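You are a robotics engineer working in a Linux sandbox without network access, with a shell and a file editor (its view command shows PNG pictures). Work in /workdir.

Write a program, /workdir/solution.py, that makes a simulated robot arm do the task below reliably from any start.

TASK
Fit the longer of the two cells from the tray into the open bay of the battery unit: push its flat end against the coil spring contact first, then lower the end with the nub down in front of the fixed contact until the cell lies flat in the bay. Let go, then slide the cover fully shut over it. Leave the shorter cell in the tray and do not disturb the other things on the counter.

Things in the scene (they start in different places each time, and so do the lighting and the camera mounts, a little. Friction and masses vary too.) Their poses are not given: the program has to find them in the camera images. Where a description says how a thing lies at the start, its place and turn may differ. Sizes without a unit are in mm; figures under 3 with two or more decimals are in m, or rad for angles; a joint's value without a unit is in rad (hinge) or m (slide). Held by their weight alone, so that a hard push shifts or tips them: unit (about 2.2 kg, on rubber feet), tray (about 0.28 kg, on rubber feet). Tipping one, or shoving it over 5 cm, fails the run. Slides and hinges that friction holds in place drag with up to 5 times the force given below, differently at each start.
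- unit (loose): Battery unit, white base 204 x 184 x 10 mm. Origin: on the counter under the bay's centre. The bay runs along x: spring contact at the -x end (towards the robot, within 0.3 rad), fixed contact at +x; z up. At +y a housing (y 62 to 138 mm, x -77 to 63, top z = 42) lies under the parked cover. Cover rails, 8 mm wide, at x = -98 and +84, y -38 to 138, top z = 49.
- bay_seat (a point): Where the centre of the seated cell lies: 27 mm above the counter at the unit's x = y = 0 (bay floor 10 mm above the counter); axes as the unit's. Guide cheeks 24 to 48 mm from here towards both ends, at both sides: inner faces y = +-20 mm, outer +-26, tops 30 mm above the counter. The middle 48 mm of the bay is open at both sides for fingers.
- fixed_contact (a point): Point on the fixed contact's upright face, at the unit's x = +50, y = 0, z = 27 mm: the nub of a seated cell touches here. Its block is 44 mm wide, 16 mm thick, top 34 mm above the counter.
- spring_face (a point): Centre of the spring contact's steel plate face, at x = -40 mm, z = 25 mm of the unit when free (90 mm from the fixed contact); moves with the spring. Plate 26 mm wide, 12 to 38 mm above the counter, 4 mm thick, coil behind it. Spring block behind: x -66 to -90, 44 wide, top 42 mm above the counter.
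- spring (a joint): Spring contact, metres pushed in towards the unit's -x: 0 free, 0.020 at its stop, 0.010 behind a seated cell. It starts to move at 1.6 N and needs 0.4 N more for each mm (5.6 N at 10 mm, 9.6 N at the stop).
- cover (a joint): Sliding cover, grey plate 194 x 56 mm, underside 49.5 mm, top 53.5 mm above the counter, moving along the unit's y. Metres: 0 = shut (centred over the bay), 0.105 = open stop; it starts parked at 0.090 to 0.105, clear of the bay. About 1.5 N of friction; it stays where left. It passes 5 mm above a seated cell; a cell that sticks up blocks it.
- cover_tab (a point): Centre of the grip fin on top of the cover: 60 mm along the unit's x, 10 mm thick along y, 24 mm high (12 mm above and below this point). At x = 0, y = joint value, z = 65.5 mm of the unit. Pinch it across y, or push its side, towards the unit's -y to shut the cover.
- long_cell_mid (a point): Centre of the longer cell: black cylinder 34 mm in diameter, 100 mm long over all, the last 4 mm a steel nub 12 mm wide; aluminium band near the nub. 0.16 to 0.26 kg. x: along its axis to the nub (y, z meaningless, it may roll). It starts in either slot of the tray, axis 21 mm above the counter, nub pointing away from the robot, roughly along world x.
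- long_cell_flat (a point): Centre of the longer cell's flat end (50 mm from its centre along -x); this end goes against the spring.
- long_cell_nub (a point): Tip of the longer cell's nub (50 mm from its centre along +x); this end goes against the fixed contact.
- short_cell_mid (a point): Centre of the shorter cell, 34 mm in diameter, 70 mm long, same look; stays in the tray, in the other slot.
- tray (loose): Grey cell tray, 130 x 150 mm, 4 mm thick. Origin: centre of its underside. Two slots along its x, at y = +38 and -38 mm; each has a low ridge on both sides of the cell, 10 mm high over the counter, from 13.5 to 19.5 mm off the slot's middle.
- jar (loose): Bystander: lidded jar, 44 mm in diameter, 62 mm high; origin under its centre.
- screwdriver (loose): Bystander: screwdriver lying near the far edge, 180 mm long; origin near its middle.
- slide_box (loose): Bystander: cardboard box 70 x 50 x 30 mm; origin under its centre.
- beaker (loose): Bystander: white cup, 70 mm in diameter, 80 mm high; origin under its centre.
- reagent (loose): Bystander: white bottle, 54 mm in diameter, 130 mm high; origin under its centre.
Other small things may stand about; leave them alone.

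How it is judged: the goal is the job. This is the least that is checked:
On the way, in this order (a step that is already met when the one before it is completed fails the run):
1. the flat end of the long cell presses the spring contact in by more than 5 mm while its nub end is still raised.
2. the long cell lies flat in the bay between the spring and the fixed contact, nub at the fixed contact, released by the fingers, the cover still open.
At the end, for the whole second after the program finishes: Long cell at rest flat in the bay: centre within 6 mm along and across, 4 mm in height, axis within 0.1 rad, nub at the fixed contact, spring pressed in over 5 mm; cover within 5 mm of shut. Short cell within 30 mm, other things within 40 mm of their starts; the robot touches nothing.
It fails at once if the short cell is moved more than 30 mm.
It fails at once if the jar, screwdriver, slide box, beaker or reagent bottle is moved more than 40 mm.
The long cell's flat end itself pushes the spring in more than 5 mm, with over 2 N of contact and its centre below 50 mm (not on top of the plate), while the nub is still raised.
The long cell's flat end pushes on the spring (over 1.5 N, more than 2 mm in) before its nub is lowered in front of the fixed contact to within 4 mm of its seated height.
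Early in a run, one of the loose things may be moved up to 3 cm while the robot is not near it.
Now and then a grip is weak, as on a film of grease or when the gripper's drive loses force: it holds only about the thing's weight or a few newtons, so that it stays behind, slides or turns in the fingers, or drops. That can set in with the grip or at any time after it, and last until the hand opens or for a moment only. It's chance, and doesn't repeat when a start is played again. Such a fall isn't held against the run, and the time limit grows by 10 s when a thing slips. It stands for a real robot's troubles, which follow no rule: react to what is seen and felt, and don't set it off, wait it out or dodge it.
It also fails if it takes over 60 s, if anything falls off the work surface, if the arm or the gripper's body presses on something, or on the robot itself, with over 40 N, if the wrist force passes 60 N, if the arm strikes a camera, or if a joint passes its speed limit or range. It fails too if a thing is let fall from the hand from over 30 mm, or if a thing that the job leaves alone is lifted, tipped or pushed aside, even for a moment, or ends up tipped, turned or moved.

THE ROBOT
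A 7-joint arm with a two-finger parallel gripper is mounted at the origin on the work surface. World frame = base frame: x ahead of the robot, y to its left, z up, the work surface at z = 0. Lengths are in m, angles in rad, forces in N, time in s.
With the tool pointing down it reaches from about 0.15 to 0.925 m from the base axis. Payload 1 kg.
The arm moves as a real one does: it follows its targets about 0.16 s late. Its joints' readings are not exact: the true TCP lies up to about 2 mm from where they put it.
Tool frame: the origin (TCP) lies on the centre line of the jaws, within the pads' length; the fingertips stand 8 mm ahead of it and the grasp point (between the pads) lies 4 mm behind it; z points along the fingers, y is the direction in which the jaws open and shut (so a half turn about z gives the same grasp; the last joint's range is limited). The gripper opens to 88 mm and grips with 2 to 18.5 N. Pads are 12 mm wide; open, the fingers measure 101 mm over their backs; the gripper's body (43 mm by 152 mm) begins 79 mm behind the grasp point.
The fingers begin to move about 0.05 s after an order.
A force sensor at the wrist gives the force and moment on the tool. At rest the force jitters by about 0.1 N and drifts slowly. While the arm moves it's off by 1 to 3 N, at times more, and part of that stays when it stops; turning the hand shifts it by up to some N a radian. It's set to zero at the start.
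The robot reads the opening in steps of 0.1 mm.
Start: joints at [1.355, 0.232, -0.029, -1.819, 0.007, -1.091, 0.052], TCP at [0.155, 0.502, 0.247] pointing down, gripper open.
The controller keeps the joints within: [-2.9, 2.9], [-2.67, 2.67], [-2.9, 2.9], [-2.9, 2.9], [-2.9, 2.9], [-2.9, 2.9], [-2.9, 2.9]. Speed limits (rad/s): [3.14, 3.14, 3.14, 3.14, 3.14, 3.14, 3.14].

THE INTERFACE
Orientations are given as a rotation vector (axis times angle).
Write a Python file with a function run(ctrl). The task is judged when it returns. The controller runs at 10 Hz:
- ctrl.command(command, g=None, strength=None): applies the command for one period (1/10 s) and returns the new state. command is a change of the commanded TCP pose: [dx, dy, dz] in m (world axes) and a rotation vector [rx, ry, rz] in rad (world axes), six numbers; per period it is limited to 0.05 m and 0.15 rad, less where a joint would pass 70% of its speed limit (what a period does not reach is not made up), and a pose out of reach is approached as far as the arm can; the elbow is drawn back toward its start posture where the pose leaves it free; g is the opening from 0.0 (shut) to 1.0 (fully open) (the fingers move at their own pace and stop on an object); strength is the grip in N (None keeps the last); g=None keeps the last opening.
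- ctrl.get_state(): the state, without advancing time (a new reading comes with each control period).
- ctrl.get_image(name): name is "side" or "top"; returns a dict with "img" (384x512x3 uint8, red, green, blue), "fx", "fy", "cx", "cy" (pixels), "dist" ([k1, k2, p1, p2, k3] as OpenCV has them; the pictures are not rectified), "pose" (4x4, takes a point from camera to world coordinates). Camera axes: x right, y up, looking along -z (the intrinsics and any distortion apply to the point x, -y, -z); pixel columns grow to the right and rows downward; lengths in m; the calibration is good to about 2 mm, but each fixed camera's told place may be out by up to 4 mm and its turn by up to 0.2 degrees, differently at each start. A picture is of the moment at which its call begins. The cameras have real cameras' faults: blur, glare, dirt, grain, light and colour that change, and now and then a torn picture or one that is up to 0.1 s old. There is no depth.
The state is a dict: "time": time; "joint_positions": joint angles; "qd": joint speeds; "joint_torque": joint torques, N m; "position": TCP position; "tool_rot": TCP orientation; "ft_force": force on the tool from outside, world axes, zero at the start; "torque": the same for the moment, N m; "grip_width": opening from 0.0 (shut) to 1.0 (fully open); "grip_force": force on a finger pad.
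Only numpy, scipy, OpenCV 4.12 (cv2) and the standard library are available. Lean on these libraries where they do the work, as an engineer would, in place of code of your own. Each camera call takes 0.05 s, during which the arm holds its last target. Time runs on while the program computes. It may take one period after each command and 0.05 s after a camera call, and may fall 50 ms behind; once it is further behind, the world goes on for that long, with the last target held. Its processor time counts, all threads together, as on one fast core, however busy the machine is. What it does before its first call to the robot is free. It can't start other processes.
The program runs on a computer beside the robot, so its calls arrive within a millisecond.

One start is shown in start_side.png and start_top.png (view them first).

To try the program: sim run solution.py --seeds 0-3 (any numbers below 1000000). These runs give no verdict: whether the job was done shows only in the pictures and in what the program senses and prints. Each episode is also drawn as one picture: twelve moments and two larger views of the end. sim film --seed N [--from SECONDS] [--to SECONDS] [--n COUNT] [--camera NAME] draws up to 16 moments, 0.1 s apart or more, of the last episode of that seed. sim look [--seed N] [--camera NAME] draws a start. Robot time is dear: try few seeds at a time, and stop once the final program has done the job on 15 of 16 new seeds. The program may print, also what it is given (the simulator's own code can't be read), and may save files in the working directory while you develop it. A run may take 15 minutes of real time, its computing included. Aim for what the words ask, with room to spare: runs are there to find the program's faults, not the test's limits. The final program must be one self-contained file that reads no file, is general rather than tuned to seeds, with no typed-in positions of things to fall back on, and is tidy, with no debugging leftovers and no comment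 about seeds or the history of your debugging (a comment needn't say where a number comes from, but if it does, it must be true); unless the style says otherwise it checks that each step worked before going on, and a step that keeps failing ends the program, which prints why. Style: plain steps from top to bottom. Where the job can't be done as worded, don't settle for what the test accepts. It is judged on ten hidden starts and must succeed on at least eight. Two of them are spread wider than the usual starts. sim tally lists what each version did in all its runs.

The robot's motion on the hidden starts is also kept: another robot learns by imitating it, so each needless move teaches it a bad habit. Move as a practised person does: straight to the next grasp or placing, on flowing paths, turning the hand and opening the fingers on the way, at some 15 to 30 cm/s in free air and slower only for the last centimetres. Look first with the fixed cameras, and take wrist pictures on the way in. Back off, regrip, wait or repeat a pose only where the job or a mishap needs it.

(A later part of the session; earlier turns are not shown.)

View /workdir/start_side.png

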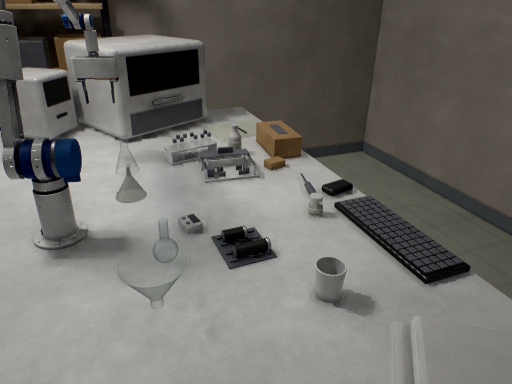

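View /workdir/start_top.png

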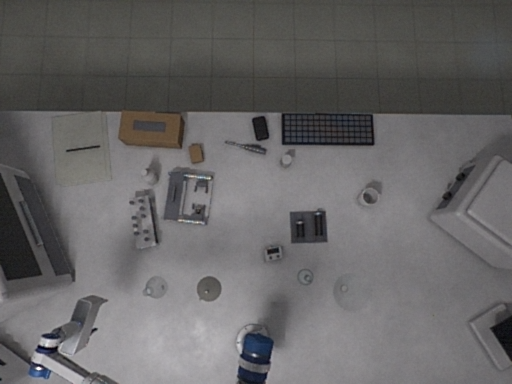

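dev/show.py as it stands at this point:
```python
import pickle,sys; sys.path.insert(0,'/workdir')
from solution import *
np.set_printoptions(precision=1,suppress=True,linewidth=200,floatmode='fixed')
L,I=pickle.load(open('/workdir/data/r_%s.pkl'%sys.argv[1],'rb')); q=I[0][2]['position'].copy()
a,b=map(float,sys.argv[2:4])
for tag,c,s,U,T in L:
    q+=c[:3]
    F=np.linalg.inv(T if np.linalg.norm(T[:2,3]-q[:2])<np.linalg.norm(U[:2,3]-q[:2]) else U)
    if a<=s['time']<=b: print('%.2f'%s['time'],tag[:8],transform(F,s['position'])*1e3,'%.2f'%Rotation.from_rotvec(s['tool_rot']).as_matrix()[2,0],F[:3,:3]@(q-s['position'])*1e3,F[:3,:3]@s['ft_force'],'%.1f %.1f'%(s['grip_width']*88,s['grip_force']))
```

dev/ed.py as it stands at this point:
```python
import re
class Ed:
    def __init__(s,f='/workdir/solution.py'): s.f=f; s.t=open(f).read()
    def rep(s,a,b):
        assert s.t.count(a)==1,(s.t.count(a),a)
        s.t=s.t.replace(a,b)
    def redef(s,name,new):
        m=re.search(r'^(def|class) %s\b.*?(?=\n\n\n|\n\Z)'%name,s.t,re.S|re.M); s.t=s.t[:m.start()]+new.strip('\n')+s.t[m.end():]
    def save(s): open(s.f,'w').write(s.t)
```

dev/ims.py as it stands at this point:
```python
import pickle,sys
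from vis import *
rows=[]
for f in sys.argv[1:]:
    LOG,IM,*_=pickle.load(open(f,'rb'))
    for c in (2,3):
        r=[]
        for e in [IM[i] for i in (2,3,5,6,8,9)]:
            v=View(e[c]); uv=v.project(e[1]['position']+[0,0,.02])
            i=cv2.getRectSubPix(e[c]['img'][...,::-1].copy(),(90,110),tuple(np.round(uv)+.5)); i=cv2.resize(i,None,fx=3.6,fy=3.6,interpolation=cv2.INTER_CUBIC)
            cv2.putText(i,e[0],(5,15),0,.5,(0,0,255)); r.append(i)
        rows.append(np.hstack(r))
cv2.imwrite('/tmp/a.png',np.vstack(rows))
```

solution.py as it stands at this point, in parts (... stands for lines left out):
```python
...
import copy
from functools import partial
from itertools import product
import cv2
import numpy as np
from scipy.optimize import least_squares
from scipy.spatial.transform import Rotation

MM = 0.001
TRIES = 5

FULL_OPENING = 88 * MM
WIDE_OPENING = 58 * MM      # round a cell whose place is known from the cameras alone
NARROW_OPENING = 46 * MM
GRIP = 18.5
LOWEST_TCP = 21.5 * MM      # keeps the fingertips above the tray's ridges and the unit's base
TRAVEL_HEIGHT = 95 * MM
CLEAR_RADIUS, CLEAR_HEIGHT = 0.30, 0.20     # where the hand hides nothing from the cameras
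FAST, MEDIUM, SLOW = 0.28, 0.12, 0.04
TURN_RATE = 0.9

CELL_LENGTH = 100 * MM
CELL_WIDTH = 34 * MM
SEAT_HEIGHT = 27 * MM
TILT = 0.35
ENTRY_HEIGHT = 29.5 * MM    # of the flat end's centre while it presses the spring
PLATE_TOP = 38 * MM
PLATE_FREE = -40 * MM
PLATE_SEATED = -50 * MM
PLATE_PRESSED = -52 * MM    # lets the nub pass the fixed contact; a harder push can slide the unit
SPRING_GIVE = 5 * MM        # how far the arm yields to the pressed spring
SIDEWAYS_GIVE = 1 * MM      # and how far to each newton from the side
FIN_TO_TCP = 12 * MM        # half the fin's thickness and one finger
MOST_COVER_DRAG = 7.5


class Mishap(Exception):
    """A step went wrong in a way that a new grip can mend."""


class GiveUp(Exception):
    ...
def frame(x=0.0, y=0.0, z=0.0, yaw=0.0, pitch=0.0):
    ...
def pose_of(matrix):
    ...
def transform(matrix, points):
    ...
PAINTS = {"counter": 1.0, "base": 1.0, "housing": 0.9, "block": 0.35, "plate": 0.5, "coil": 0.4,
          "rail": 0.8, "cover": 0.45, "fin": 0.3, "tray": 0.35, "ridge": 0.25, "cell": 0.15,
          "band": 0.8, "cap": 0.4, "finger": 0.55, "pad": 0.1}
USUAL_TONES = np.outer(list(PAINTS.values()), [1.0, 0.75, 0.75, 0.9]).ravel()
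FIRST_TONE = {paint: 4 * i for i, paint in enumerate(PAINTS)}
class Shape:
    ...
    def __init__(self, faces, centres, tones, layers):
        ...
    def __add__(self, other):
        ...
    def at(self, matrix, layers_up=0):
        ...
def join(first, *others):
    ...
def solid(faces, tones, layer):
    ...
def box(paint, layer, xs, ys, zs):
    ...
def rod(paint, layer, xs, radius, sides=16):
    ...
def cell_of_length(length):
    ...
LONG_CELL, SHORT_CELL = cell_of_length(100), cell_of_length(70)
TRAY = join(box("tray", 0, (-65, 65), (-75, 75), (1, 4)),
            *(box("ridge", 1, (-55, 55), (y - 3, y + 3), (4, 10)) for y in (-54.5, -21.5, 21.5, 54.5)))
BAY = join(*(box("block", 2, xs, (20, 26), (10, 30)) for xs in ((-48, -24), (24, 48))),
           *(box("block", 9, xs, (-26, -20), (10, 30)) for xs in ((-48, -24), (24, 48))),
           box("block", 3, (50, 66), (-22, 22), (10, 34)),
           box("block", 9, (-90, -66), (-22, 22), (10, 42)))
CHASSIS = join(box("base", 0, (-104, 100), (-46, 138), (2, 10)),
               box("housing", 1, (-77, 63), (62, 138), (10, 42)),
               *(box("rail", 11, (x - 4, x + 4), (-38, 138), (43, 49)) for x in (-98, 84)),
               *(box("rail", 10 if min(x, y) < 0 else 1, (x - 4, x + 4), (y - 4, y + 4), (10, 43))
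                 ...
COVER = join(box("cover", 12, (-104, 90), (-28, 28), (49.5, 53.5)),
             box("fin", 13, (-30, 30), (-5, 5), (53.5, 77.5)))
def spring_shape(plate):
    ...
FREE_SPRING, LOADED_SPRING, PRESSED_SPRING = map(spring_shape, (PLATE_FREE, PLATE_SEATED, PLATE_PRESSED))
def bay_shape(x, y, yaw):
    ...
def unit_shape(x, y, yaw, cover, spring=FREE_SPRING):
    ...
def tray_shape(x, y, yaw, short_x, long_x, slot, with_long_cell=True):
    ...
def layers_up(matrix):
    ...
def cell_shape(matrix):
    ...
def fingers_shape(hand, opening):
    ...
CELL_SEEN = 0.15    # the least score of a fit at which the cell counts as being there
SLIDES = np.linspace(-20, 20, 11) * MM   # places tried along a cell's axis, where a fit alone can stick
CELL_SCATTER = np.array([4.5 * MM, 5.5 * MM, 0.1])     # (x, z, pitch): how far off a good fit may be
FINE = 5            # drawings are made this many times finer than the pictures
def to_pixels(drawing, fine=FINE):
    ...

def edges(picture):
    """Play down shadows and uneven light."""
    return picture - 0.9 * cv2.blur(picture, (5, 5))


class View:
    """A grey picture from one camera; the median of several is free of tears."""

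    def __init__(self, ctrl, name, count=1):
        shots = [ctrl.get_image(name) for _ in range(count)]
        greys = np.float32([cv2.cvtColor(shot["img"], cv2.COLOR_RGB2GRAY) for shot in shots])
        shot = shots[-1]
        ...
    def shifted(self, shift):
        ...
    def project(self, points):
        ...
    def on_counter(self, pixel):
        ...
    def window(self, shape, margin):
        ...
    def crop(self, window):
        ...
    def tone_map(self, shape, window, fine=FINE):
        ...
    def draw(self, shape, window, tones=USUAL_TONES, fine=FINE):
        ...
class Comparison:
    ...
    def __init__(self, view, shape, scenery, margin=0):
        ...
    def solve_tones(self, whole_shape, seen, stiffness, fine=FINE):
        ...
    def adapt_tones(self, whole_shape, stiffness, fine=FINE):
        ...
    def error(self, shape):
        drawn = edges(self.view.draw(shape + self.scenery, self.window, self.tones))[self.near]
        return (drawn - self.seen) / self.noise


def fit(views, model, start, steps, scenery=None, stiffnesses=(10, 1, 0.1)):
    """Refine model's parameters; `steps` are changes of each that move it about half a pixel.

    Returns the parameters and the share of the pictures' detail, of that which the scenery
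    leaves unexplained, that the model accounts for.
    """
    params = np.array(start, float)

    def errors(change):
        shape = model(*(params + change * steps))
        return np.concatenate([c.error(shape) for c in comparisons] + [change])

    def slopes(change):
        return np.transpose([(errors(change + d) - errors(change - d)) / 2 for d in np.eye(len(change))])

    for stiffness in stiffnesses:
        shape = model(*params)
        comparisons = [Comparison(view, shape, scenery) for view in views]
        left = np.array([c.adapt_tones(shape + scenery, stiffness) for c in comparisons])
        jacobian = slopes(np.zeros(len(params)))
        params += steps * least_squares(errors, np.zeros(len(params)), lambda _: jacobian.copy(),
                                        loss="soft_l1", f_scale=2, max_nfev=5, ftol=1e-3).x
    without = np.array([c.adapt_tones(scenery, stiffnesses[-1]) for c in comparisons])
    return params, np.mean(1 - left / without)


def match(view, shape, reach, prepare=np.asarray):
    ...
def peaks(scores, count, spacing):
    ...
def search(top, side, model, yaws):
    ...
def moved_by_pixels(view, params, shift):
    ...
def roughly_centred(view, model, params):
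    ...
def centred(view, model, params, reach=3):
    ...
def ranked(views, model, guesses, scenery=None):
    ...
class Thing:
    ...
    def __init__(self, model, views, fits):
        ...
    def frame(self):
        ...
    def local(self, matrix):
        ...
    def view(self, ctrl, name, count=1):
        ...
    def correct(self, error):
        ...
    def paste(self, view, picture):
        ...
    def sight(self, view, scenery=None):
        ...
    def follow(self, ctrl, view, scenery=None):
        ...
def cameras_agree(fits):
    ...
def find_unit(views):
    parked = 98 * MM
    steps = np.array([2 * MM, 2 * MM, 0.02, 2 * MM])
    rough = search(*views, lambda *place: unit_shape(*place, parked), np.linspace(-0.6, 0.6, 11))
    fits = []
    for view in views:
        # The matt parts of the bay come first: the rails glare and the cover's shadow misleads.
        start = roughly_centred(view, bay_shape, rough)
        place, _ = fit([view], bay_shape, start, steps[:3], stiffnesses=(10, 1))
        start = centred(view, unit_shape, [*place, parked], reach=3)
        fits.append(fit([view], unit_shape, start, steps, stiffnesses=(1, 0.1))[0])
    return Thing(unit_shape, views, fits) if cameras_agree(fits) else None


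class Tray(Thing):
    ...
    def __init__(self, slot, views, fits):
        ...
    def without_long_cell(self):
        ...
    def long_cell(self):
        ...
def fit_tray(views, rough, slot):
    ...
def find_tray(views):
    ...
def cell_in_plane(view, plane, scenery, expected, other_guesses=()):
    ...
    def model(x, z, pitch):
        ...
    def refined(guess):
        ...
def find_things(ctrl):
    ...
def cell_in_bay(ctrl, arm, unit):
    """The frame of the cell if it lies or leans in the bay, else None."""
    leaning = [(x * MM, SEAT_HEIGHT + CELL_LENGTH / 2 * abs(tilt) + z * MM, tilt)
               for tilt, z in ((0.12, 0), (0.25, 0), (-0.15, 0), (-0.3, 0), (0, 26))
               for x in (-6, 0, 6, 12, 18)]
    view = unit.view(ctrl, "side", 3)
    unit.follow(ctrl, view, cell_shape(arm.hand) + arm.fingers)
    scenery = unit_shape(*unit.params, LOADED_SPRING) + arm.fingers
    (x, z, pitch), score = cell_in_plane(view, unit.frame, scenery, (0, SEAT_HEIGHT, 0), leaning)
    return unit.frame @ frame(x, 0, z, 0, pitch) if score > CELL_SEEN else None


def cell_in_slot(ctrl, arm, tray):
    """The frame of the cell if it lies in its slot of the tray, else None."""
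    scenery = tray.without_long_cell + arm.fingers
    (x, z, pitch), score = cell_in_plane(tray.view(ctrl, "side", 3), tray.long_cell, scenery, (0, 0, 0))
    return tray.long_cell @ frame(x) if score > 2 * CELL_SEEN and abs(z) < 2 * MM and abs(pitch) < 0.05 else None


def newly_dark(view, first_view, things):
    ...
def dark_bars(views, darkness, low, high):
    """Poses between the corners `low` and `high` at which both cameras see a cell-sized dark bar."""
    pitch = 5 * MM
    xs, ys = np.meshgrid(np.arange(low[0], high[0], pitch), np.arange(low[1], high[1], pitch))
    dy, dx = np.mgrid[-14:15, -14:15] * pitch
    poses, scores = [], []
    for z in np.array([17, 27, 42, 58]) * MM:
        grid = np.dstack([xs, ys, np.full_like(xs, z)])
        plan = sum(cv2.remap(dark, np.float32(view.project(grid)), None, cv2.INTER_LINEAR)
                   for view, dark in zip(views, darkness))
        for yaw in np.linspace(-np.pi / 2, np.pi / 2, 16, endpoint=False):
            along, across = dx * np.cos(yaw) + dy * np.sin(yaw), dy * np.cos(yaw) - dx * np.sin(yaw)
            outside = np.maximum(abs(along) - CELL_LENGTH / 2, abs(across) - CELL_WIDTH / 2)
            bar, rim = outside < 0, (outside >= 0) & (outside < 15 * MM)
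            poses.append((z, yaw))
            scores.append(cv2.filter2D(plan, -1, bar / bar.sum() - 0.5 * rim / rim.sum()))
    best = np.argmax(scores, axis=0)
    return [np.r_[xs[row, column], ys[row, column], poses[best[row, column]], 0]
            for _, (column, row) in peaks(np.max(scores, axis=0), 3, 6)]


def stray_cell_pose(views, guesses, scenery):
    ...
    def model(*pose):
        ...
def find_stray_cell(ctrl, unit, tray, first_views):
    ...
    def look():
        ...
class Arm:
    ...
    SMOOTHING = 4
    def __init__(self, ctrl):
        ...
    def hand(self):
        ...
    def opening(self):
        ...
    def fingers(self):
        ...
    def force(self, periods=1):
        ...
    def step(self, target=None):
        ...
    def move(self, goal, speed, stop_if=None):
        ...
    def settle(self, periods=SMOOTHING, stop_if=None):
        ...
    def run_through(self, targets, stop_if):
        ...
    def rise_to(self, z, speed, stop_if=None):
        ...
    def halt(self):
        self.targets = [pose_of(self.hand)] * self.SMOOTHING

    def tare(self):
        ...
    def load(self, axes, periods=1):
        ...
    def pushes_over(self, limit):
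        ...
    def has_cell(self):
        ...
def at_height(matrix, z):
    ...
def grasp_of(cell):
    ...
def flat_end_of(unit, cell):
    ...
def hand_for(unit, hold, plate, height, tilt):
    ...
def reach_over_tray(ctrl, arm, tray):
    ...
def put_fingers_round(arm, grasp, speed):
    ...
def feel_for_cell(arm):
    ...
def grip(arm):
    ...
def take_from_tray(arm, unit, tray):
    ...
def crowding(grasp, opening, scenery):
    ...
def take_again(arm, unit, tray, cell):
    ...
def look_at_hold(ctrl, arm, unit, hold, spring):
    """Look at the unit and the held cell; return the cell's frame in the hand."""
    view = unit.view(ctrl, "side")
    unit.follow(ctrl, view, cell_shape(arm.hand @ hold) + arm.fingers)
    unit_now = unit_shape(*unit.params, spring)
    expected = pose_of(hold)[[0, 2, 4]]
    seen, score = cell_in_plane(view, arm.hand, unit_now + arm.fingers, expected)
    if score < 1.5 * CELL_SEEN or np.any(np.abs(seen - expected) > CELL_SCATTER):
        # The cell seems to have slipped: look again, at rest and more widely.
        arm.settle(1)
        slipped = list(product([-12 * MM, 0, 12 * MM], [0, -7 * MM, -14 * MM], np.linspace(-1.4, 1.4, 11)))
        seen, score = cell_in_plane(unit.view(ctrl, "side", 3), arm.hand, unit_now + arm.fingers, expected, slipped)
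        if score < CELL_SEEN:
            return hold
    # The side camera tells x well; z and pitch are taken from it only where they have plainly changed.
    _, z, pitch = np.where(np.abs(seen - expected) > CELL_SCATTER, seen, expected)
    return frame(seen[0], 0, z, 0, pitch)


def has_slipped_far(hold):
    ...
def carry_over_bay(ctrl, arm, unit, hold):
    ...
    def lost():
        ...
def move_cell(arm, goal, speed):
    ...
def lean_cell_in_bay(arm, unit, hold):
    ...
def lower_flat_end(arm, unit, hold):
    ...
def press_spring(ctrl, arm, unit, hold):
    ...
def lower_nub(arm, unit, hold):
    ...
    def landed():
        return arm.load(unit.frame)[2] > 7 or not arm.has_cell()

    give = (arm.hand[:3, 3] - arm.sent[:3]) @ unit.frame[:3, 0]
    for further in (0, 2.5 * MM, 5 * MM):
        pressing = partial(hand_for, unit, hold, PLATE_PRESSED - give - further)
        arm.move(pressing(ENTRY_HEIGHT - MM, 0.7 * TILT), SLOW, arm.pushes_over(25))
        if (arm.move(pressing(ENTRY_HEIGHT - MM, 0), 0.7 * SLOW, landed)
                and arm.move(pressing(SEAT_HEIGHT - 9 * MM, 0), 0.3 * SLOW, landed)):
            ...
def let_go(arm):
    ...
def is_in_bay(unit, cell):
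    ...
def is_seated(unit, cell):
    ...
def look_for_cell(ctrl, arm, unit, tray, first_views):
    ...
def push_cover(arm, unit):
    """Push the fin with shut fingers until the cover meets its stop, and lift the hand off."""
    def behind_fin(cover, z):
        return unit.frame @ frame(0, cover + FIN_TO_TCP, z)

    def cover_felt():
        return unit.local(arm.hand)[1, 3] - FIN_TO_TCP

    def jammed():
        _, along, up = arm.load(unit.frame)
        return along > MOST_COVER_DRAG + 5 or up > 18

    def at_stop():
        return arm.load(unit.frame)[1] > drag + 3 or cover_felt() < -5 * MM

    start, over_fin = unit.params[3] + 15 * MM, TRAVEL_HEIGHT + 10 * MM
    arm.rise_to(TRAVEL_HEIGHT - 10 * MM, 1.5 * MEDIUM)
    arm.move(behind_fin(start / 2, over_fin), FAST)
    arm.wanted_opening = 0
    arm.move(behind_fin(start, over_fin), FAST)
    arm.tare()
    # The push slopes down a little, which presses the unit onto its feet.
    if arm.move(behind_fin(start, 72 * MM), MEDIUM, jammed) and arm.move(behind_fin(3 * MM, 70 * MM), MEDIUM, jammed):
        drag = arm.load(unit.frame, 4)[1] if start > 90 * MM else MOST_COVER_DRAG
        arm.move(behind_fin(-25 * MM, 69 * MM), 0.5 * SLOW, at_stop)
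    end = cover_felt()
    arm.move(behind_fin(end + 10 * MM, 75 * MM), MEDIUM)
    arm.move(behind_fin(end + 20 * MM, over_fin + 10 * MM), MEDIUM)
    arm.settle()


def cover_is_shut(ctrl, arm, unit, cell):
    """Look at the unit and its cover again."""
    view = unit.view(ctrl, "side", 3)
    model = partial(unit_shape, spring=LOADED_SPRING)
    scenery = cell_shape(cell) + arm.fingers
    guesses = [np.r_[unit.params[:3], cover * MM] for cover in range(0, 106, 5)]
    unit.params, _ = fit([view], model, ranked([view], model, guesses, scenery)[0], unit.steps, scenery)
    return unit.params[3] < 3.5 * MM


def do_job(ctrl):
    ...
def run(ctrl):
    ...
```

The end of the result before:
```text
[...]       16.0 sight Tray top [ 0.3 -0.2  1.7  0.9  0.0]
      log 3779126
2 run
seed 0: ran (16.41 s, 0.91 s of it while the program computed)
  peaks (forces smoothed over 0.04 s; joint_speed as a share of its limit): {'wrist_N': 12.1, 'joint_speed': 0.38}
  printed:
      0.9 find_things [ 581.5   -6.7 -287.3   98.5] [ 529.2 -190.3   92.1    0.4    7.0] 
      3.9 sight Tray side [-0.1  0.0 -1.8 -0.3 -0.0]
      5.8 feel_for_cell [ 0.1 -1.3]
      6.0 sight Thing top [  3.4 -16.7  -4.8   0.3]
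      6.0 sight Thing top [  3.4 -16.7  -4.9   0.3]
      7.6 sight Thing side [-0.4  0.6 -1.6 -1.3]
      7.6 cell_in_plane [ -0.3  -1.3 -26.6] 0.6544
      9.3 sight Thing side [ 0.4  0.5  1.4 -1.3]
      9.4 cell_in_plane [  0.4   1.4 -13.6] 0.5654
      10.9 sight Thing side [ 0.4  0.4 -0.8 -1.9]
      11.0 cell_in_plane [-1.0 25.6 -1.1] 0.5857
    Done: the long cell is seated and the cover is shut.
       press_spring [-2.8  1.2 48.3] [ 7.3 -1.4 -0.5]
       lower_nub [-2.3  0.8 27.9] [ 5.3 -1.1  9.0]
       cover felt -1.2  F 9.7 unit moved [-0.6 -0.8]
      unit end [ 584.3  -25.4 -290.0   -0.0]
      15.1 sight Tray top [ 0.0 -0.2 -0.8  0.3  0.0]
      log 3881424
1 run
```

```bash
cd /workdir/dev; python3 show.py 4039720 5.7 9.5; echo; python3 show.py 4039720 16.2 17; echo; python3 show.py 4039720 21.4 22.4
```

```text
5.73 feel_for [ 11.0 -37.7  21.2] -0.00 [ 0.4 -0.3  0.3] [0.0 0.1 0.1] 49.1 0.0
5.83 feel_for [ 11.1 -37.6  21.5] 0.00 [ 0.3 -0.4 -0.0] [ 0.4 -0.0  0.2] 45.6 0.0
5.93 feel_for [ 11.2 -38.3  21.8] 0.00 [ 0.3  0.3 -0.3] [-0.1 -2.3 -0.3] 42.1 0.8
6.03 feel_for [ 11.2 -39.1  21.8] 0.00 [ 0.3 -3.8 -0.3] [ 0.3 -1.3 -0.1] 40.7 0.4
6.13 grip [ 11.1 -36.1  21.9] 0.00 [ 0.3 -1.9 -0.4] [-0.8 -3.3  1.2] 36.5 1.3
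6.23 grip [ 11.2 -37.2  21.9] 0.00 [ 0.3 -0.8 -0.4] [ 0.1 -1.0  0.2] 33.3 18.5
6.43 carry_ov [ 11.2 -37.2  22.1] 0.00 [ 0.3 -0.8  4.0] [-0.1 -0.5 -1.5] 33.5 10.4
6.53 carry_ov [ 10.7 -37.2  24.9] 0.00 [ 0.7 -0.8 10.4] [ 1.1 -0.4 -1.1] 33.5 10.1
6.63 carry_ov [ 10.3 -37.4  32.4] -0.00 [ 1.1 -0.6 16.6] [-0.3 -0.1  4.0] 31.2 10.3
6.73 carry_ov [ 12.7 -37.3  46.3] 0.00 [-1.3 -0.7 21.1] [ 0.1 -0.7 -0.3] 7.6 0.0
6.83 let_go [ 11.5 -37.2  57.0] 0.00 [  1.2  -0.2 -10.7] [-0.0 -0.3  0.4] 6.7 0.0
6.93 let_go [ 13.4 -36.3  54.7] 0.01 [-0.7 -1.0 -8.4] [ 0.3  0.5 -0.4] 22.9 0.0
7.03 let_go [ 12.6 -36.3  49.2] 0.01 [ 0.1 -1.0 -2.9] [ 0.2  0.5 -0.8] 40.4 0.0
7.33 put_fing [ 12.5 -37.0  46.8] 0.01 [0.1 0.6 1.7] [ 0.8 -0.2 -0.0] 46.0 0.0
7.43 put_fing [ 12.2 -36.5  46.7] 0.01 [0.3 0.0 0.2] [ 0.6 -0.3 -0.1] 46.0 0.0
7.53 put_fing [ 12.1 -36.1  46.6] 0.01 [ 0.3 -0.5 -2.0] [ 0.8 -0.3  0.4] 46.0 0.0
7.63 put_fing [ 12.2 -36.0  45.5] 0.01 [ 0.1 -0.8 -4.0] [ 0.4 -0.2  0.3] 46.0 0.0
7.73 put_fing [ 12.4 -36.1  44.1] 0.01 [-0.2 -0.9 -5.6] [0.4 0.1 0.1] 46.0 0.0
7.83 put_fing [ 12.3 -36.3  41.1] 0.01 [-0.2 -0.8 -5.8] [0.4 0.3 0.5] 46.0 0.0
7.93 put_fing [ 12.0 -36.6  37.7] 0.01 [-0.1 -0.8 -5.4] [0.1 0.2 0.2] 46.0 0.0
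8.03 put_fing [ 11.9 -36.8  34.3] 0.00 [-0.0 -0.7 -5.1] [ 0.6 -0.6  0.0] 46.0 0.0
8.13 put_fing [ 11.7 -37.0  31.1] 0.00 [ 0.0 -0.7 -5.0] [-0.4 -0.4 -0.1] 46.0 0.0
8.23 put_fing [ 11.6 -37.2  28.0] 0.00 [ 0.1 -0.7 -4.2] [ 0.5 -0.0 -0.2] 46.0 0.0
8.33 put_fing [ 11.4 -37.4  25.4] 0.00 [ 0.2 -0.6 -3.1] [ 0.5 -0.2 -0.3] 46.0 0.0
8.43 put_fing [ 11.3 -37.5  23.5] 0.00 [ 0.2 -0.5 -2.0] [ 0.4 -0.6 -0.1] 46.0 0.0
8.53 put_fing [ 11.3 -37.5  22.4] 0.00 [ 0.2 -0.5 -0.9] [ 0.0 -0.5  0.4] 46.0 0.0
8.63 grip [ 11.3 -37.6  21.9] 0.00 [ 0.3 -0.4 -0.4] [ 0.1 -0.4 -0.2] 42.0 0.0
8.73 grip [ 11.3 -37.7  21.7] 0.00 [ 0.3 -0.3 -0.2] [-1.3 -0.4  4.4] 33.3 18.5
8.88 carry_ov [ 11.4 -37.7  21.7] 0.00 [ 0.1 -0.3  4.4] [ 0.5 -0.7 -0.6] 33.3 18.5
8.98 carry_ov [ 10.4 -37.6  23.8] -0.00 [ 1.1 -0.4 11.5] [-0.0  0.3 -1.2] 33.5 11.1
9.08 carry_ov [  9.6 -37.9  31.3] -0.00 [ 1.9 -0.1 17.8] [ 1.3 -0.3  2.8] 31.9 11.1
9.18 carry_ov [ 12.8 -37.4  45.8] 0.00 [-1.2 -0.6 21.6] [-0.3  1.7 -0.4] 8.5 0.0
9.28 let_go [ 11.7 -37.5  56.8] 0.00 [  1.1   0.1 -10.9] [-0.1 -0.4  1.1] 7.0 0.0
9.38 let_go [ 13.4 -36.8  54.3] 0.01 [-0.6 -0.6 -8.4] [ 0.3  0.1 -0.1] 23.2 0.0
9.48 let_go [ 12.7 -36.7  48.7] 0.01 [ 0.1 -0.7 -2.9] [0.5 0.1 0.3] 40.6 0.0

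16.24 grip [ 10.9 -36.7  22.1] 0.02 [ 0.2 -0.5 -0.6] [0.5 0.2 0.2] 42.0 0.0
16.34 grip [ 10.9 -37.1  22.0] 0.02 [ 0.2 -0.0 -0.5] [ 0.1 -0.2  1.2] 33.3 18.5
16.49 carry_ov [ 10.9 -37.1  22.0] 0.02 [ 0.1 -0.0  4.1] [ 0.0 -0.8  1.8] 33.3 18.5
16.59 carry_ov [  9.6 -36.9  23.4] 0.02 [ 1.5 -0.3 11.9] [ 0.7 -0.3 -2.7] 33.3 18.5
16.69 carry_ov [  8.2 -37.0  30.0] 0.02 [ 2.9 -0.2 19.1] [ 0.6 -0.2 -2.6] 33.3 18.5
16.79 carry_ov [  8.7 -36.8  42.5] 0.02 [ 2.3 -0.3 24.9] [ 0.3 -1.5 -2.4] 33.3 18.5
16.89 carry_ov [ 10.1 -36.3  59.2] 0.02 [-3.1  4.9 22.0] [ 0.9 -1.8 -2.2] 33.3 18.5
16.99 carry_ov [  8.7 -32.4  74.9] 0.03 [-10.0  12.6  15.5] [ 1.1 -1.1 -1.3] 33.3 18.5

21.48 lower_nu [-2.5  0.5 37.4] 0.09 [-4.3 -0.5 -6.0] [ 7.0  1.0 -0.8] 33.3 18.5
21.57 lower_nu [-2.5  0.3 35.1] 0.05 [-4.4 -0.3 -5.3] [ 7.1 -1.1 -0.8] 33.3 18.5
21.68 lower_nu [-2.4 -0.1 33.3] 0.03 [-4.5  0.1 -4.6] [ 6.6  0.1 -1.3] 33.3 18.5
21.77 lower_nu [-2.5 -0.3 31.9] 0.02 [-4.4  0.3 -4.4] [ 6.8 -0.1 -1.0] 33.3 18.5
21.88 lower_nu [-2.9  0.1 30.7] 0.01 [-4.0 -0.1 -4.3] [ 7.5 -0.3 -0.9] 33.3 18.5
21.98 lower_nu [-3.2  0.3 29.6] 0.01 [-3.7 -0.3 -4.4] [ 7.0 -0.5 -0.8] 33.3 18.5
22.07 lower_nu [-3.0  0.3 28.5] 0.01 [-3.8 -0.3 -4.5] [ 7.5  0.0 -0.4] 33.3 18.5
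22.18 lower_nu [-2.8  0.4 27.9] 0.01 [-4.1 -0.4 -5.0] [ 5.9 -1.2  4.4] 33.3 18.5
22.27 let_go [-4.8  0.4 26.9] 0.01 [ 2.0 -0.1  1.0] [ 0.3 -0.1 -0.6] 37.4 0.0
```

```bash
cd /workdir/dev; python3 - <<'E'
from ed import *
e=Ed()
e.rep('''        self.targets = [pose_of(self.hand)] * self.SMOOTHING
''','''        """Stop: at once if the hand presses on something, else where it was last sent."""
        pressing = np.linalg.norm(self.load(self.hand)) > 4.5
        self.targets = [pose_of(self.hand) if pressing else self.sent] * self.SMOOTHING
''')
e.rep('''    return tray.long_cell @ frame(x) if score > 2 * CELL_SEEN and abs(z) < 2 * MM and abs(pitch) < 0.05 else None''','''    in_slot = score > 1.5 * CELL_SEEN and abs(z) < 3.5 * MM and abs(pitch) < 0.08
    return tray.long_cell @ frame(x) if in_slot else None''')
e.rep("SEAT_HEIGHT - 9 * MM","SEAT_HEIGHT - 11 * MM")
e.rep("    pitch = 5 * MM\n","    spacing = 5 * MM\n"); e.rep("high[0], pitch), np.arange(low[1], high[1], pitch))","high[0], spacing), np.arange(low[1], high[1], spacing))"); e.rep("-14:15] * pitch","-14:15] * spacing")
e.rep('''    Returns the parameters and the share of the pictures' detail, of that which the scenery
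    leaves unexplained, that the model accounts for.''','''    There is one round for each of `stiffnesses`, the pull on the tones towards the usual ones.
    Returns the parameters and a score: the share of the error left by the scenery alone
    that the model takes away.''')
e.rep("[*place, parked], reach=3)","[*place, parked])")
e.rep('''        seen, score = cell_in_plane(unit.view(ctrl, "side", 3), arm.hand,''','''        view = unit.view(ctrl, "side", 3)
        seen, score = cell_in_plane(view, arm.hand,''')
e.rep('''    if arm.move(behind_fin(start, 72 * MM), MEDIUM, jammed) and arm.move(behind_fin(3 * MM, 70 * MM), MEDIUM, jammed):
        drag = arm.load(unit.frame, 4)[1] if start > 90 * MM else MOST_COVER_DRAG
''','''    if (arm.move(behind_fin(start, 72 * MM), MEDIUM, jammed)
            and arm.move(behind_fin(3 * MM, 70 * MM), MEDIUM, jammed)):
        # Only a long push lets the cover's drag be felt.
        drag = arm.load(unit.frame, 4)[1] if start > 90 * MM else MOST_COVER_DRAG
''')
e.rep("GRIP = 18.5\n","GRIP = 18.5                 # N\n"); e.rep("0.28, 0.12, 0.04\n","0.28, 0.12, 0.04       # m/s\n"); e.rep("TURN_RATE = 0.9\n","TURN_RATE = 0.9             # rad/s\n"); e.rep("MOST_COVER_DRAG = 7.5\n","MOST_COVER_DRAG = 7.5       # N\n")
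e.rep("the median of several is free of tears","the median of several outvotes a torn one")
e.rep("# where the hand hides nothing from the cameras","# where the hand is out of the cameras' way")
e.save()
E
cd ..; sim run solution.py --seeds 100-107
```

```text
seed 100: ran (16.02 s, 0.57 s of it while the program computed)
  peaks (forces smoothed over 0.04 s; joint_speed as a share of its limit): {'wrist_N': 9.1, 'joint_speed': 0.47}
  printed:
    Done: the long cell is seated and the cover is shut.
seed 101: ran (15.57 s, 0.62 s of it while the program computed)
  peaks (forces smoothed over 0.04 s; joint_speed as a share of its limit): {'wrist_N': 10.64, 'joint_speed': 0.26}
  printed:
    Done: the long cell is seated and the cover is shut.
seed 102: ran (16.91 s, 0.66 s of it while the program computed)
  peaks (forces smoothed over 0.04 s; joint_speed as a share of its limit): {'wrist_N': 11.01, 'joint_speed': 0.26}
  printed:
    Done: the long cell is seated and the cover is shut.
seed 103: ran (15.03 s, 0.58 s of it while the program computed)
  peaks (forces smoothed over 0.04 s; joint_speed as a share of its limit): {'wrist_N': 13.35, 'joint_speed': 0.25}
  printed:
    Done: the long cell is seated and the cover is shut.
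seed 104: ran (16.7 s, 0.7 s of it while the program computed)
  peaks (forces smoothed over 0.04 s; joint_speed as a share of its limit): {'wrist_N': 11.47, 'joint_speed': 0.29}
  printed:
    Done: the long cell is seated and the cover is shut.
seed 105: ran (16.29 s, 0.64 s of it while the program computed)
  peaks (forces smoothed over 0.04 s; joint_speed as a share of its limit): {'wrist_N': 9.07, 'joint_speed': 0.33}
  printed:
    Done: the long cell is seated and the cover is shut.
seed 106: ran (16.1 s, 0.65 s of it while the program computed)
  peaks (forces smoothed over 0.04 s; joint_speed as a share of its limit): {'wrist_N': 9.79, 'joint_speed': 0.26}
  printed:
    Done: the long cell is seated and the cover is shut.
seed 107: ran (16.15 s, 0.7 s of it while the program computed)
  peaks (forces smoothed over 0.04 s; joint_speed as a share of its limit): {'wrist_N': 11.26, 'joint_speed': 0.26}
  printed:
    Done: the long cell is seated and the cover is shut.
seed 100 drawn, picture: /workdir/pics/film_59_100.png
seed 101 drawn, picture: /workdir/pics/film_59_101.png
seed 102 drawn, picture: /workdir/pics/film_59_102.png
seed 103 drawn, picture: /workdir/pics/film_59_103.png
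seed 104 drawn, picture: /workdir/pics/film_59_104.png
seed 105 drawn, picture: /workdir/pics/film_59_105.png
seed 106 drawn, picture: /workdir/pics/film_59_106.png
seed 107 drawn, picture: /workdir/pics/film_59_107.png
8 run
```

```bash
cd /workdir; sim run solution.py --seeds 108-115 | grep -v drawn; python3 - <<'E'
import cv2,glob,numpy as np
a=[]
for s in range(100,116):
    i=cv2.imread(sorted(glob.glob(f'pics/film_*_{s}.png'))[-1])[830:1020,790:1020].astype(np.float32)
    i=cv2.resize(np.clip(i*215/np.percentile(i,90),0,255).astype(np.uint8),None,fx=2.15,fy=2.15,interpolation=cv2.INTER_CUBIC); cv2.putText(i,str(s),(5,20),0,.7,(0,0,255),2); a.append(i)
cv2.imwrite('/tmp/a.png',np.vstack([np.hstack(a[i:i+4]) for i in range(0,16,4)]))
E
```

View /tmp/a.png

```text
seed 108: ran (16.62 s, 0.78 s of it while the program computed)
  peaks (forces smoothed over 0.04 s; joint_speed as a share of its limit): {'wrist_N': 13.89, 'joint_speed': 0.45}
  printed:
    Done: the long cell is seated and the cover is shut.
seed 109: ran (17.05 s, 0.7 s of it while the program computed)
  peaks (forces smoothed over 0.04 s; joint_speed as a share of its limit): {'wrist_N': 13.03, 'joint_speed': 0.28}
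  printed:
    Done: the long cell is seated and the cover is shut.
seed 110: ran (20.73 s, 0.88 s of it while the program computed)
  peaks (forces smoothed over 0.04 s; joint_speed as a share of its limit): {'wrist_N': 14.13, 'joint_speed': 0.27}
  printed:
    Mishap: the nub did not go down in front of the fixed contact.
    The cell is not seated.
    Done: the long cell is seated and the cover is shut.
seed 111: ran (16.21 s, 0.76 s of it while the program computed)
  peaks (forces smoothed over 0.04 s; joint_speed as a share of its limit): {'wrist_N': 9.46, 'joint_speed': 0.33}
  printed:
    Done: the long cell is seated and the cover is shut.
seed 112: ran (16.51 s, 0.66 s of it while the program computed)
  peaks (forces smoothed over 0.04 s; joint_speed as a share of its limit): {'wrist_N': 10.17, 'joint_speed': 0.42}
  printed:
    Done: the long cell is seated and the cover is shut.
seed 113: ran (15.92 s, 0.77 s of it while the program computed)
  peaks (forces smoothed over 0.04 s; joint_speed as a share of its limit): {'wrist_N': 9.53, 'joint_speed': 0.26}
  printed:
    Done: the long cell is seated and the cover is shut.
seed 114: ran (16.48 s, 0.73 s of it while the program computed)
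  peaks (forces smoothed over 0.04 s; joint_speed as a share of its limit): {'wrist_N': 14.02, 'joint_speed': 0.27}
  printed:
    Done: the long cell is seated and the cover is shut.
seed 115: ran (17.94 s, 0.69 s of it while the program computed)
  peaks (forces smoothed over 0.04 s; joint_speed as a share of its limit): {'wrist_N': 14.92, 'joint_speed': 0.27}
  printed:
    Done: the long cell is seated and the cover is shut.
8 run
```

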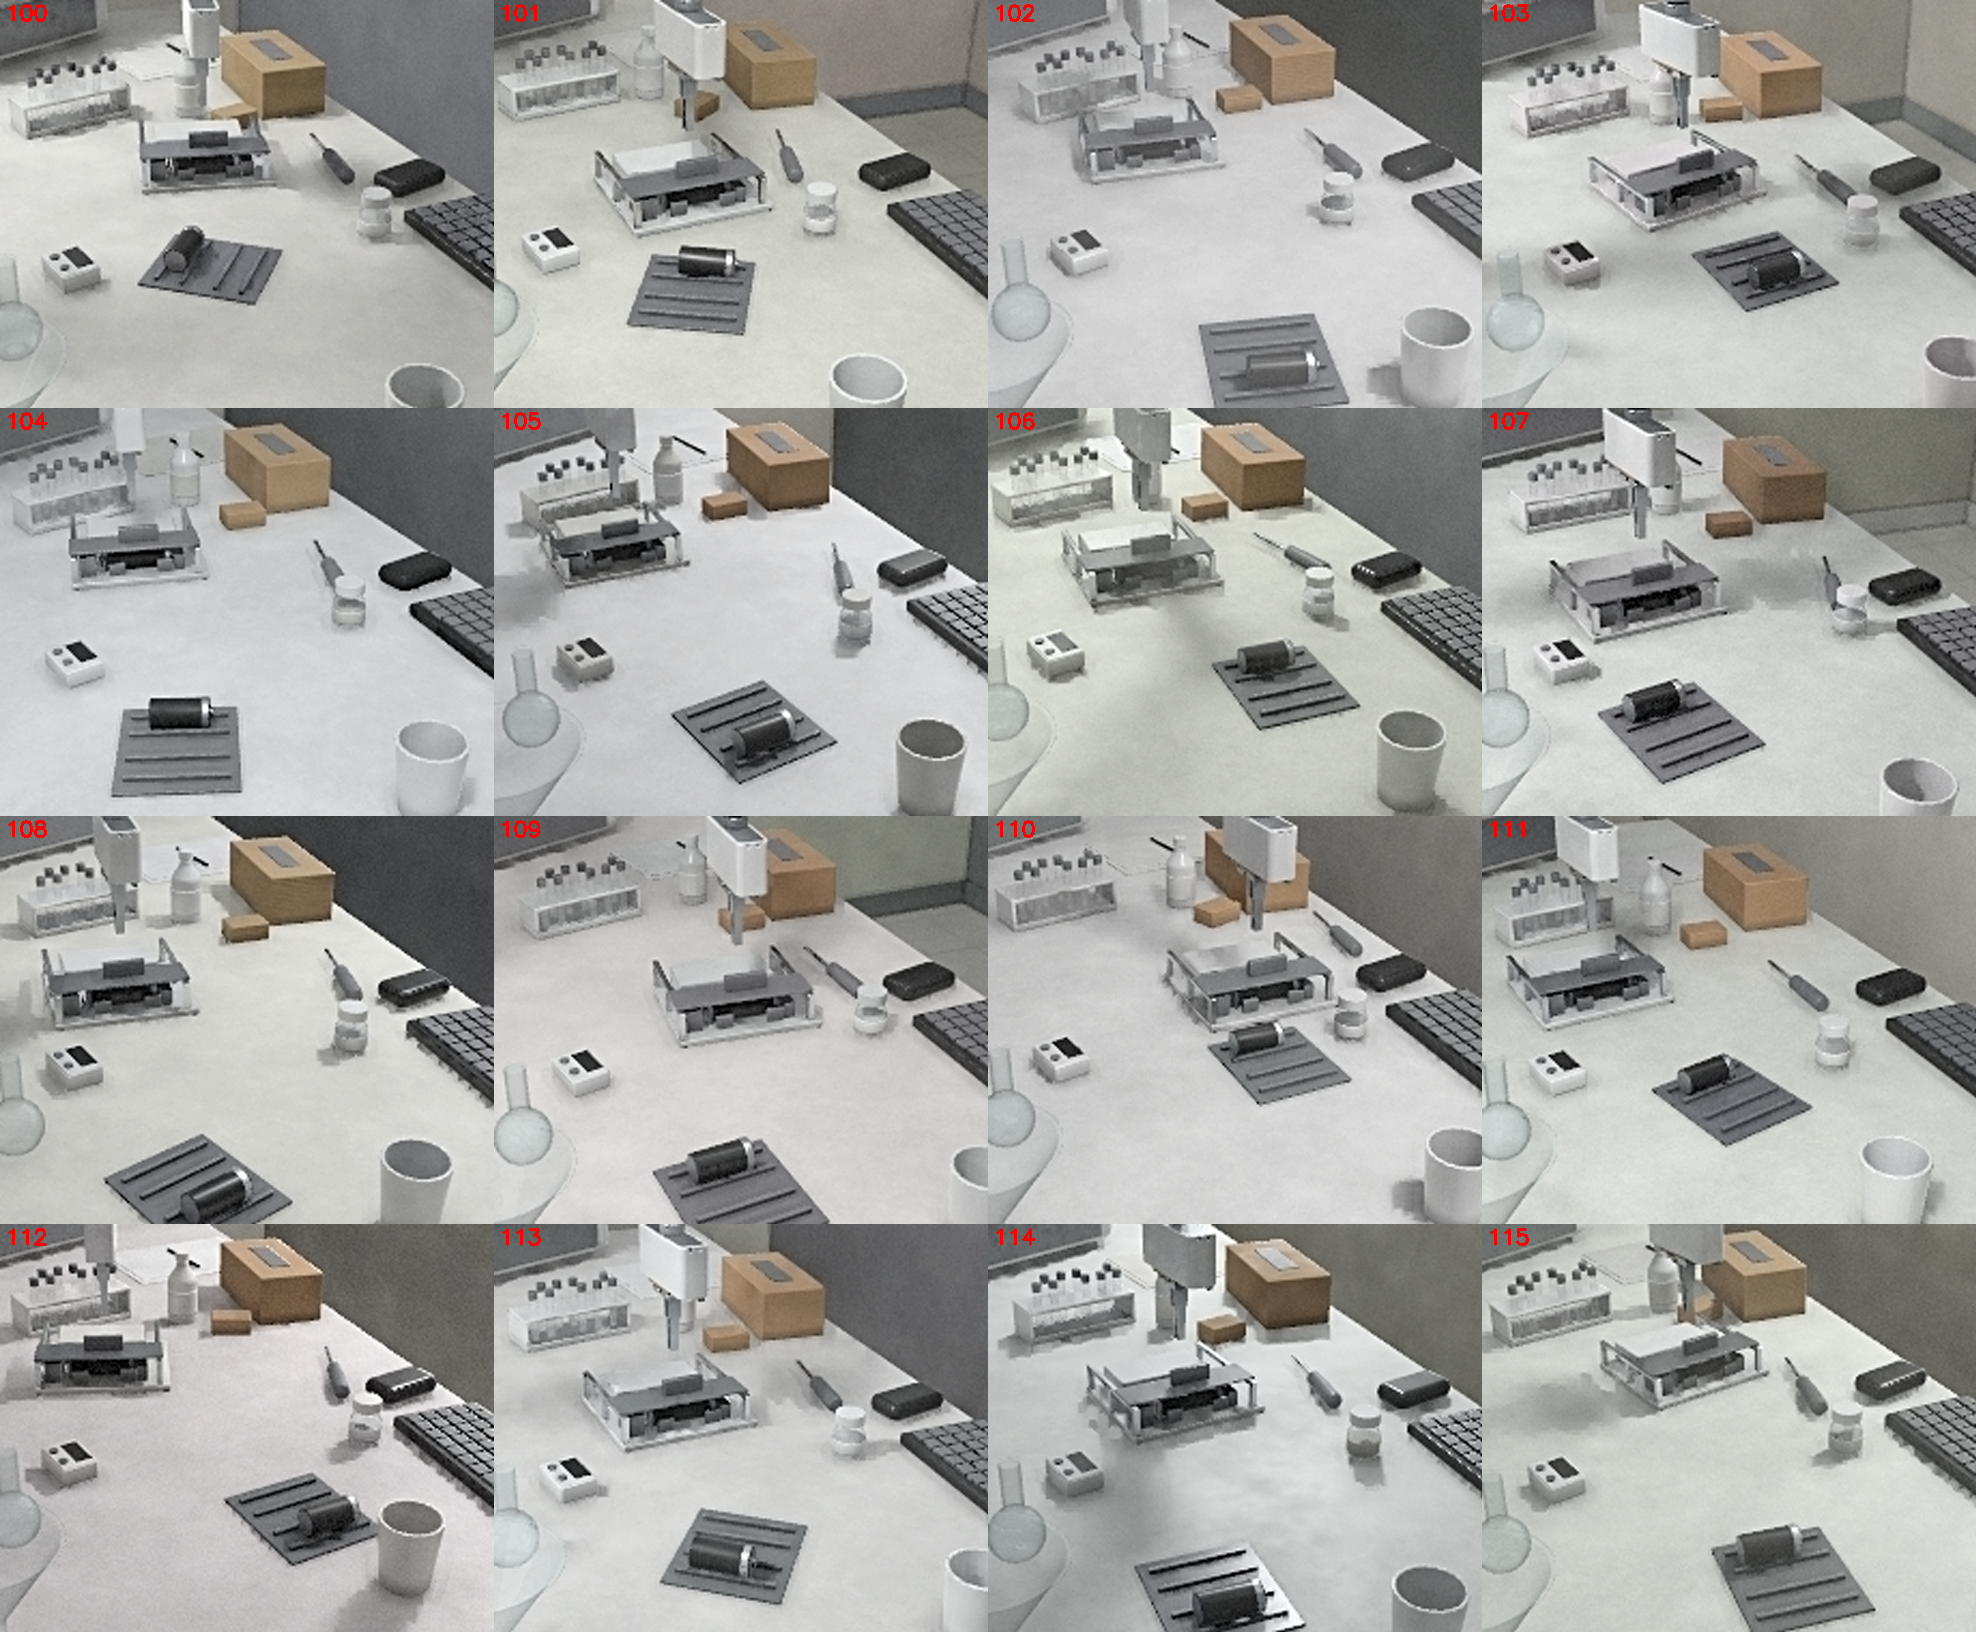

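```bash
cd /workdir; o=$(sim film --seed 110 --from 9 --to 16 --n 16 --camera side); echo $o; python3 - "$(echo $o | grep -o '/workdir/[^ ]*png')" <<'E'
import cv2,sys,numpy as np
i=cv2.imread(sys.argv[1]); print(i.shape); h,w=i.shape[0]//4,i.shape[1]//4
a=[cv2.resize(i[r*h+int(.30*h):r*h+int(.58*h),c*w+int(.42*w):c*w+int(.62*w)],(480,400),interpolation=cv2.INTER_CUBIC) for r in range(4) for c in range(4)]
cv2.imwrite('/tmp/a.png',np.vstack([np.hstack(a[k:k+4]) for k in range(0,16,4)]))
E
sim tally | tail -25; grep -n -i -E "seed|debug|open\(|pickle" solution.py
```

View /tmp/a.png

```text
picture: /workdir/pics/part_0_110.png
(900, 1200, 3)
versions 1-7: 37 runs
version 8, dev/logged.py: 1 runs, on seeds 11; peak wrist force 15 N, highest fall 50 mm, largest shift of a thing to be left alone 0 mm
version 9, dev/logged.py: 1 runs, on seeds 13; peak wrist force 8 N, highest fall 22 mm, largest shift of a thing to be left alone 0 mm
version 10, dev/logged.py: 1 runs, on seeds 9; peak wrist force 10 N, highest fall 0 mm, largest shift of a thing to be left alone 0 mm
version 11, dev/logged.py: 1 runs, on seeds 11; peak wrist force 63 N, highest fall 50 mm, largest shift of a thing to be left alone 0 mm
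version 12, dev/logged.py: 1 runs, on seeds 12; peak wrist force 31 N, highest fall 28 mm, largest shift of a thing to be left alone 0 mm
version 13, dev/logged.py: 1 runs, on seeds 14; peak wrist force 14 N, highest fall 0 mm, largest shift of a thing to be left alone 0 mm
version 14, dev/logged.py: 1 runs, on seeds 11; peak wrist force 12 N, highest fall 49 mm, largest shift of a thing to be left alone 0 mm
version 15, dev/logged.py: 4 runs, on seeds 0,12,21-22; peak wrist force 15 N, highest fall 0 mm, largest shift of a thing to be left alone 1 mm
version 16, dev/logged.py: 1 runs, on seeds 15; peak wrist force 12 N, highest fall 0 mm, largest shift of a thing to be left alone 0 mm
version 17, dev/logged.py: 1 runs, on seeds 17; peak wrist force 11 N, highest fall 39 mm, largest shift of a thing to be left alone 0 mm
version 18, dev/logged.py: 1 runs, on seeds 20; peak wrist force 12 N, highest fall 41 mm, largest shift of a thing to be left alone 0 mm
version 19, solution.py as it stands: 16 runs, on seeds 100-115; peak wrist force 15 N, highest fall 0 mm, largest shift of a thing to be left alone 1 mm
```

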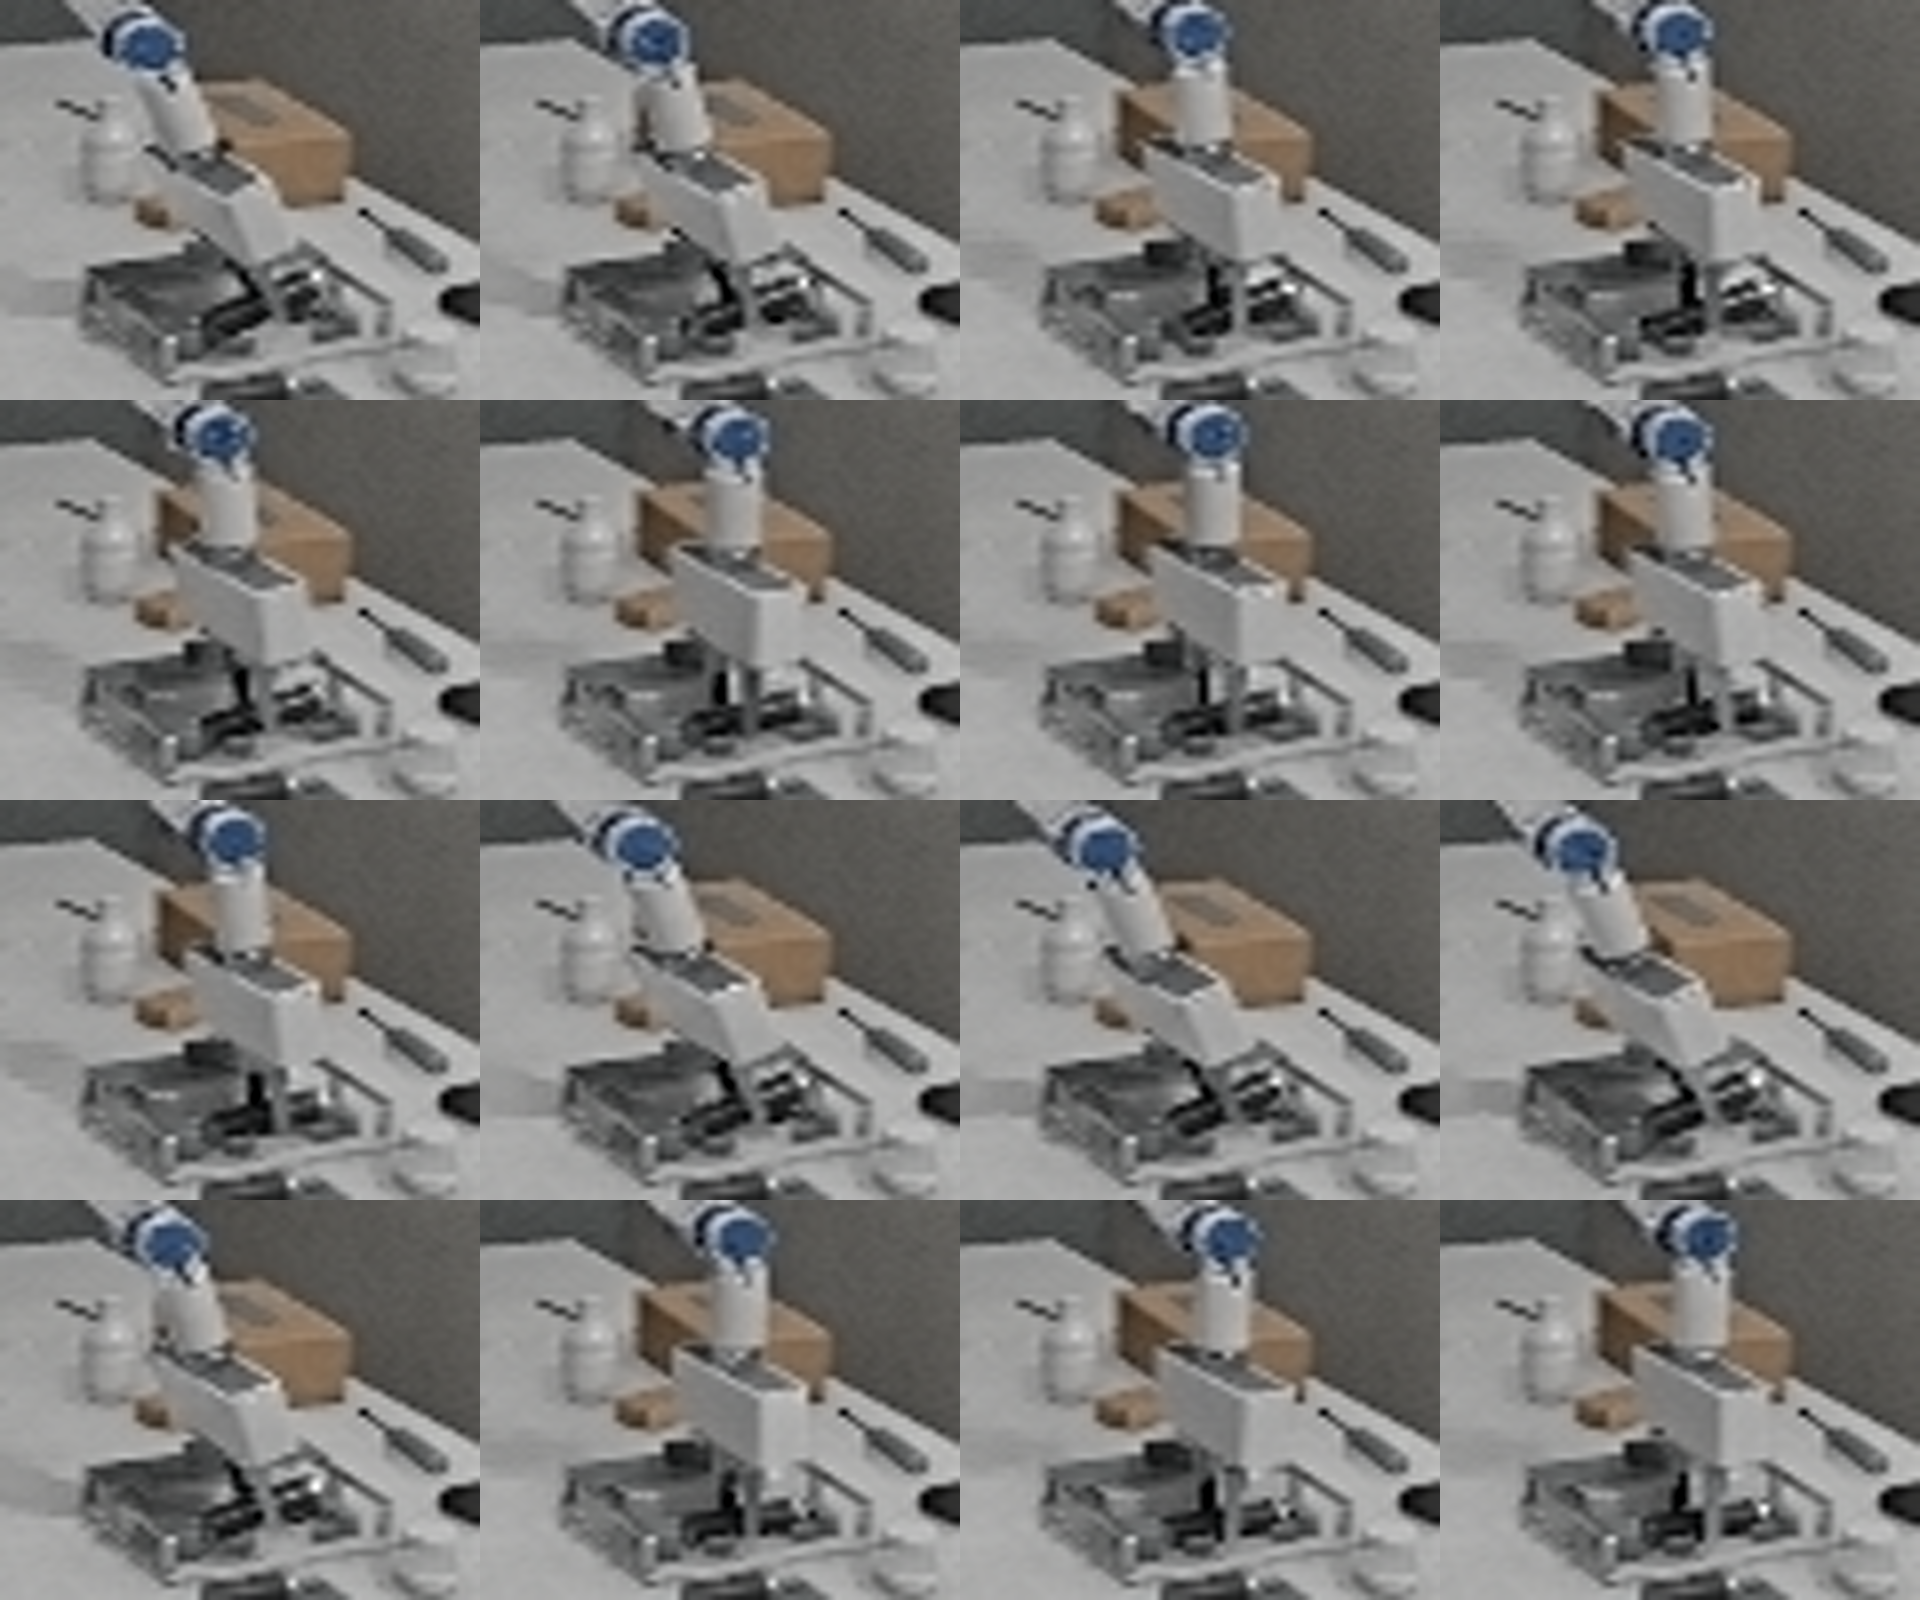

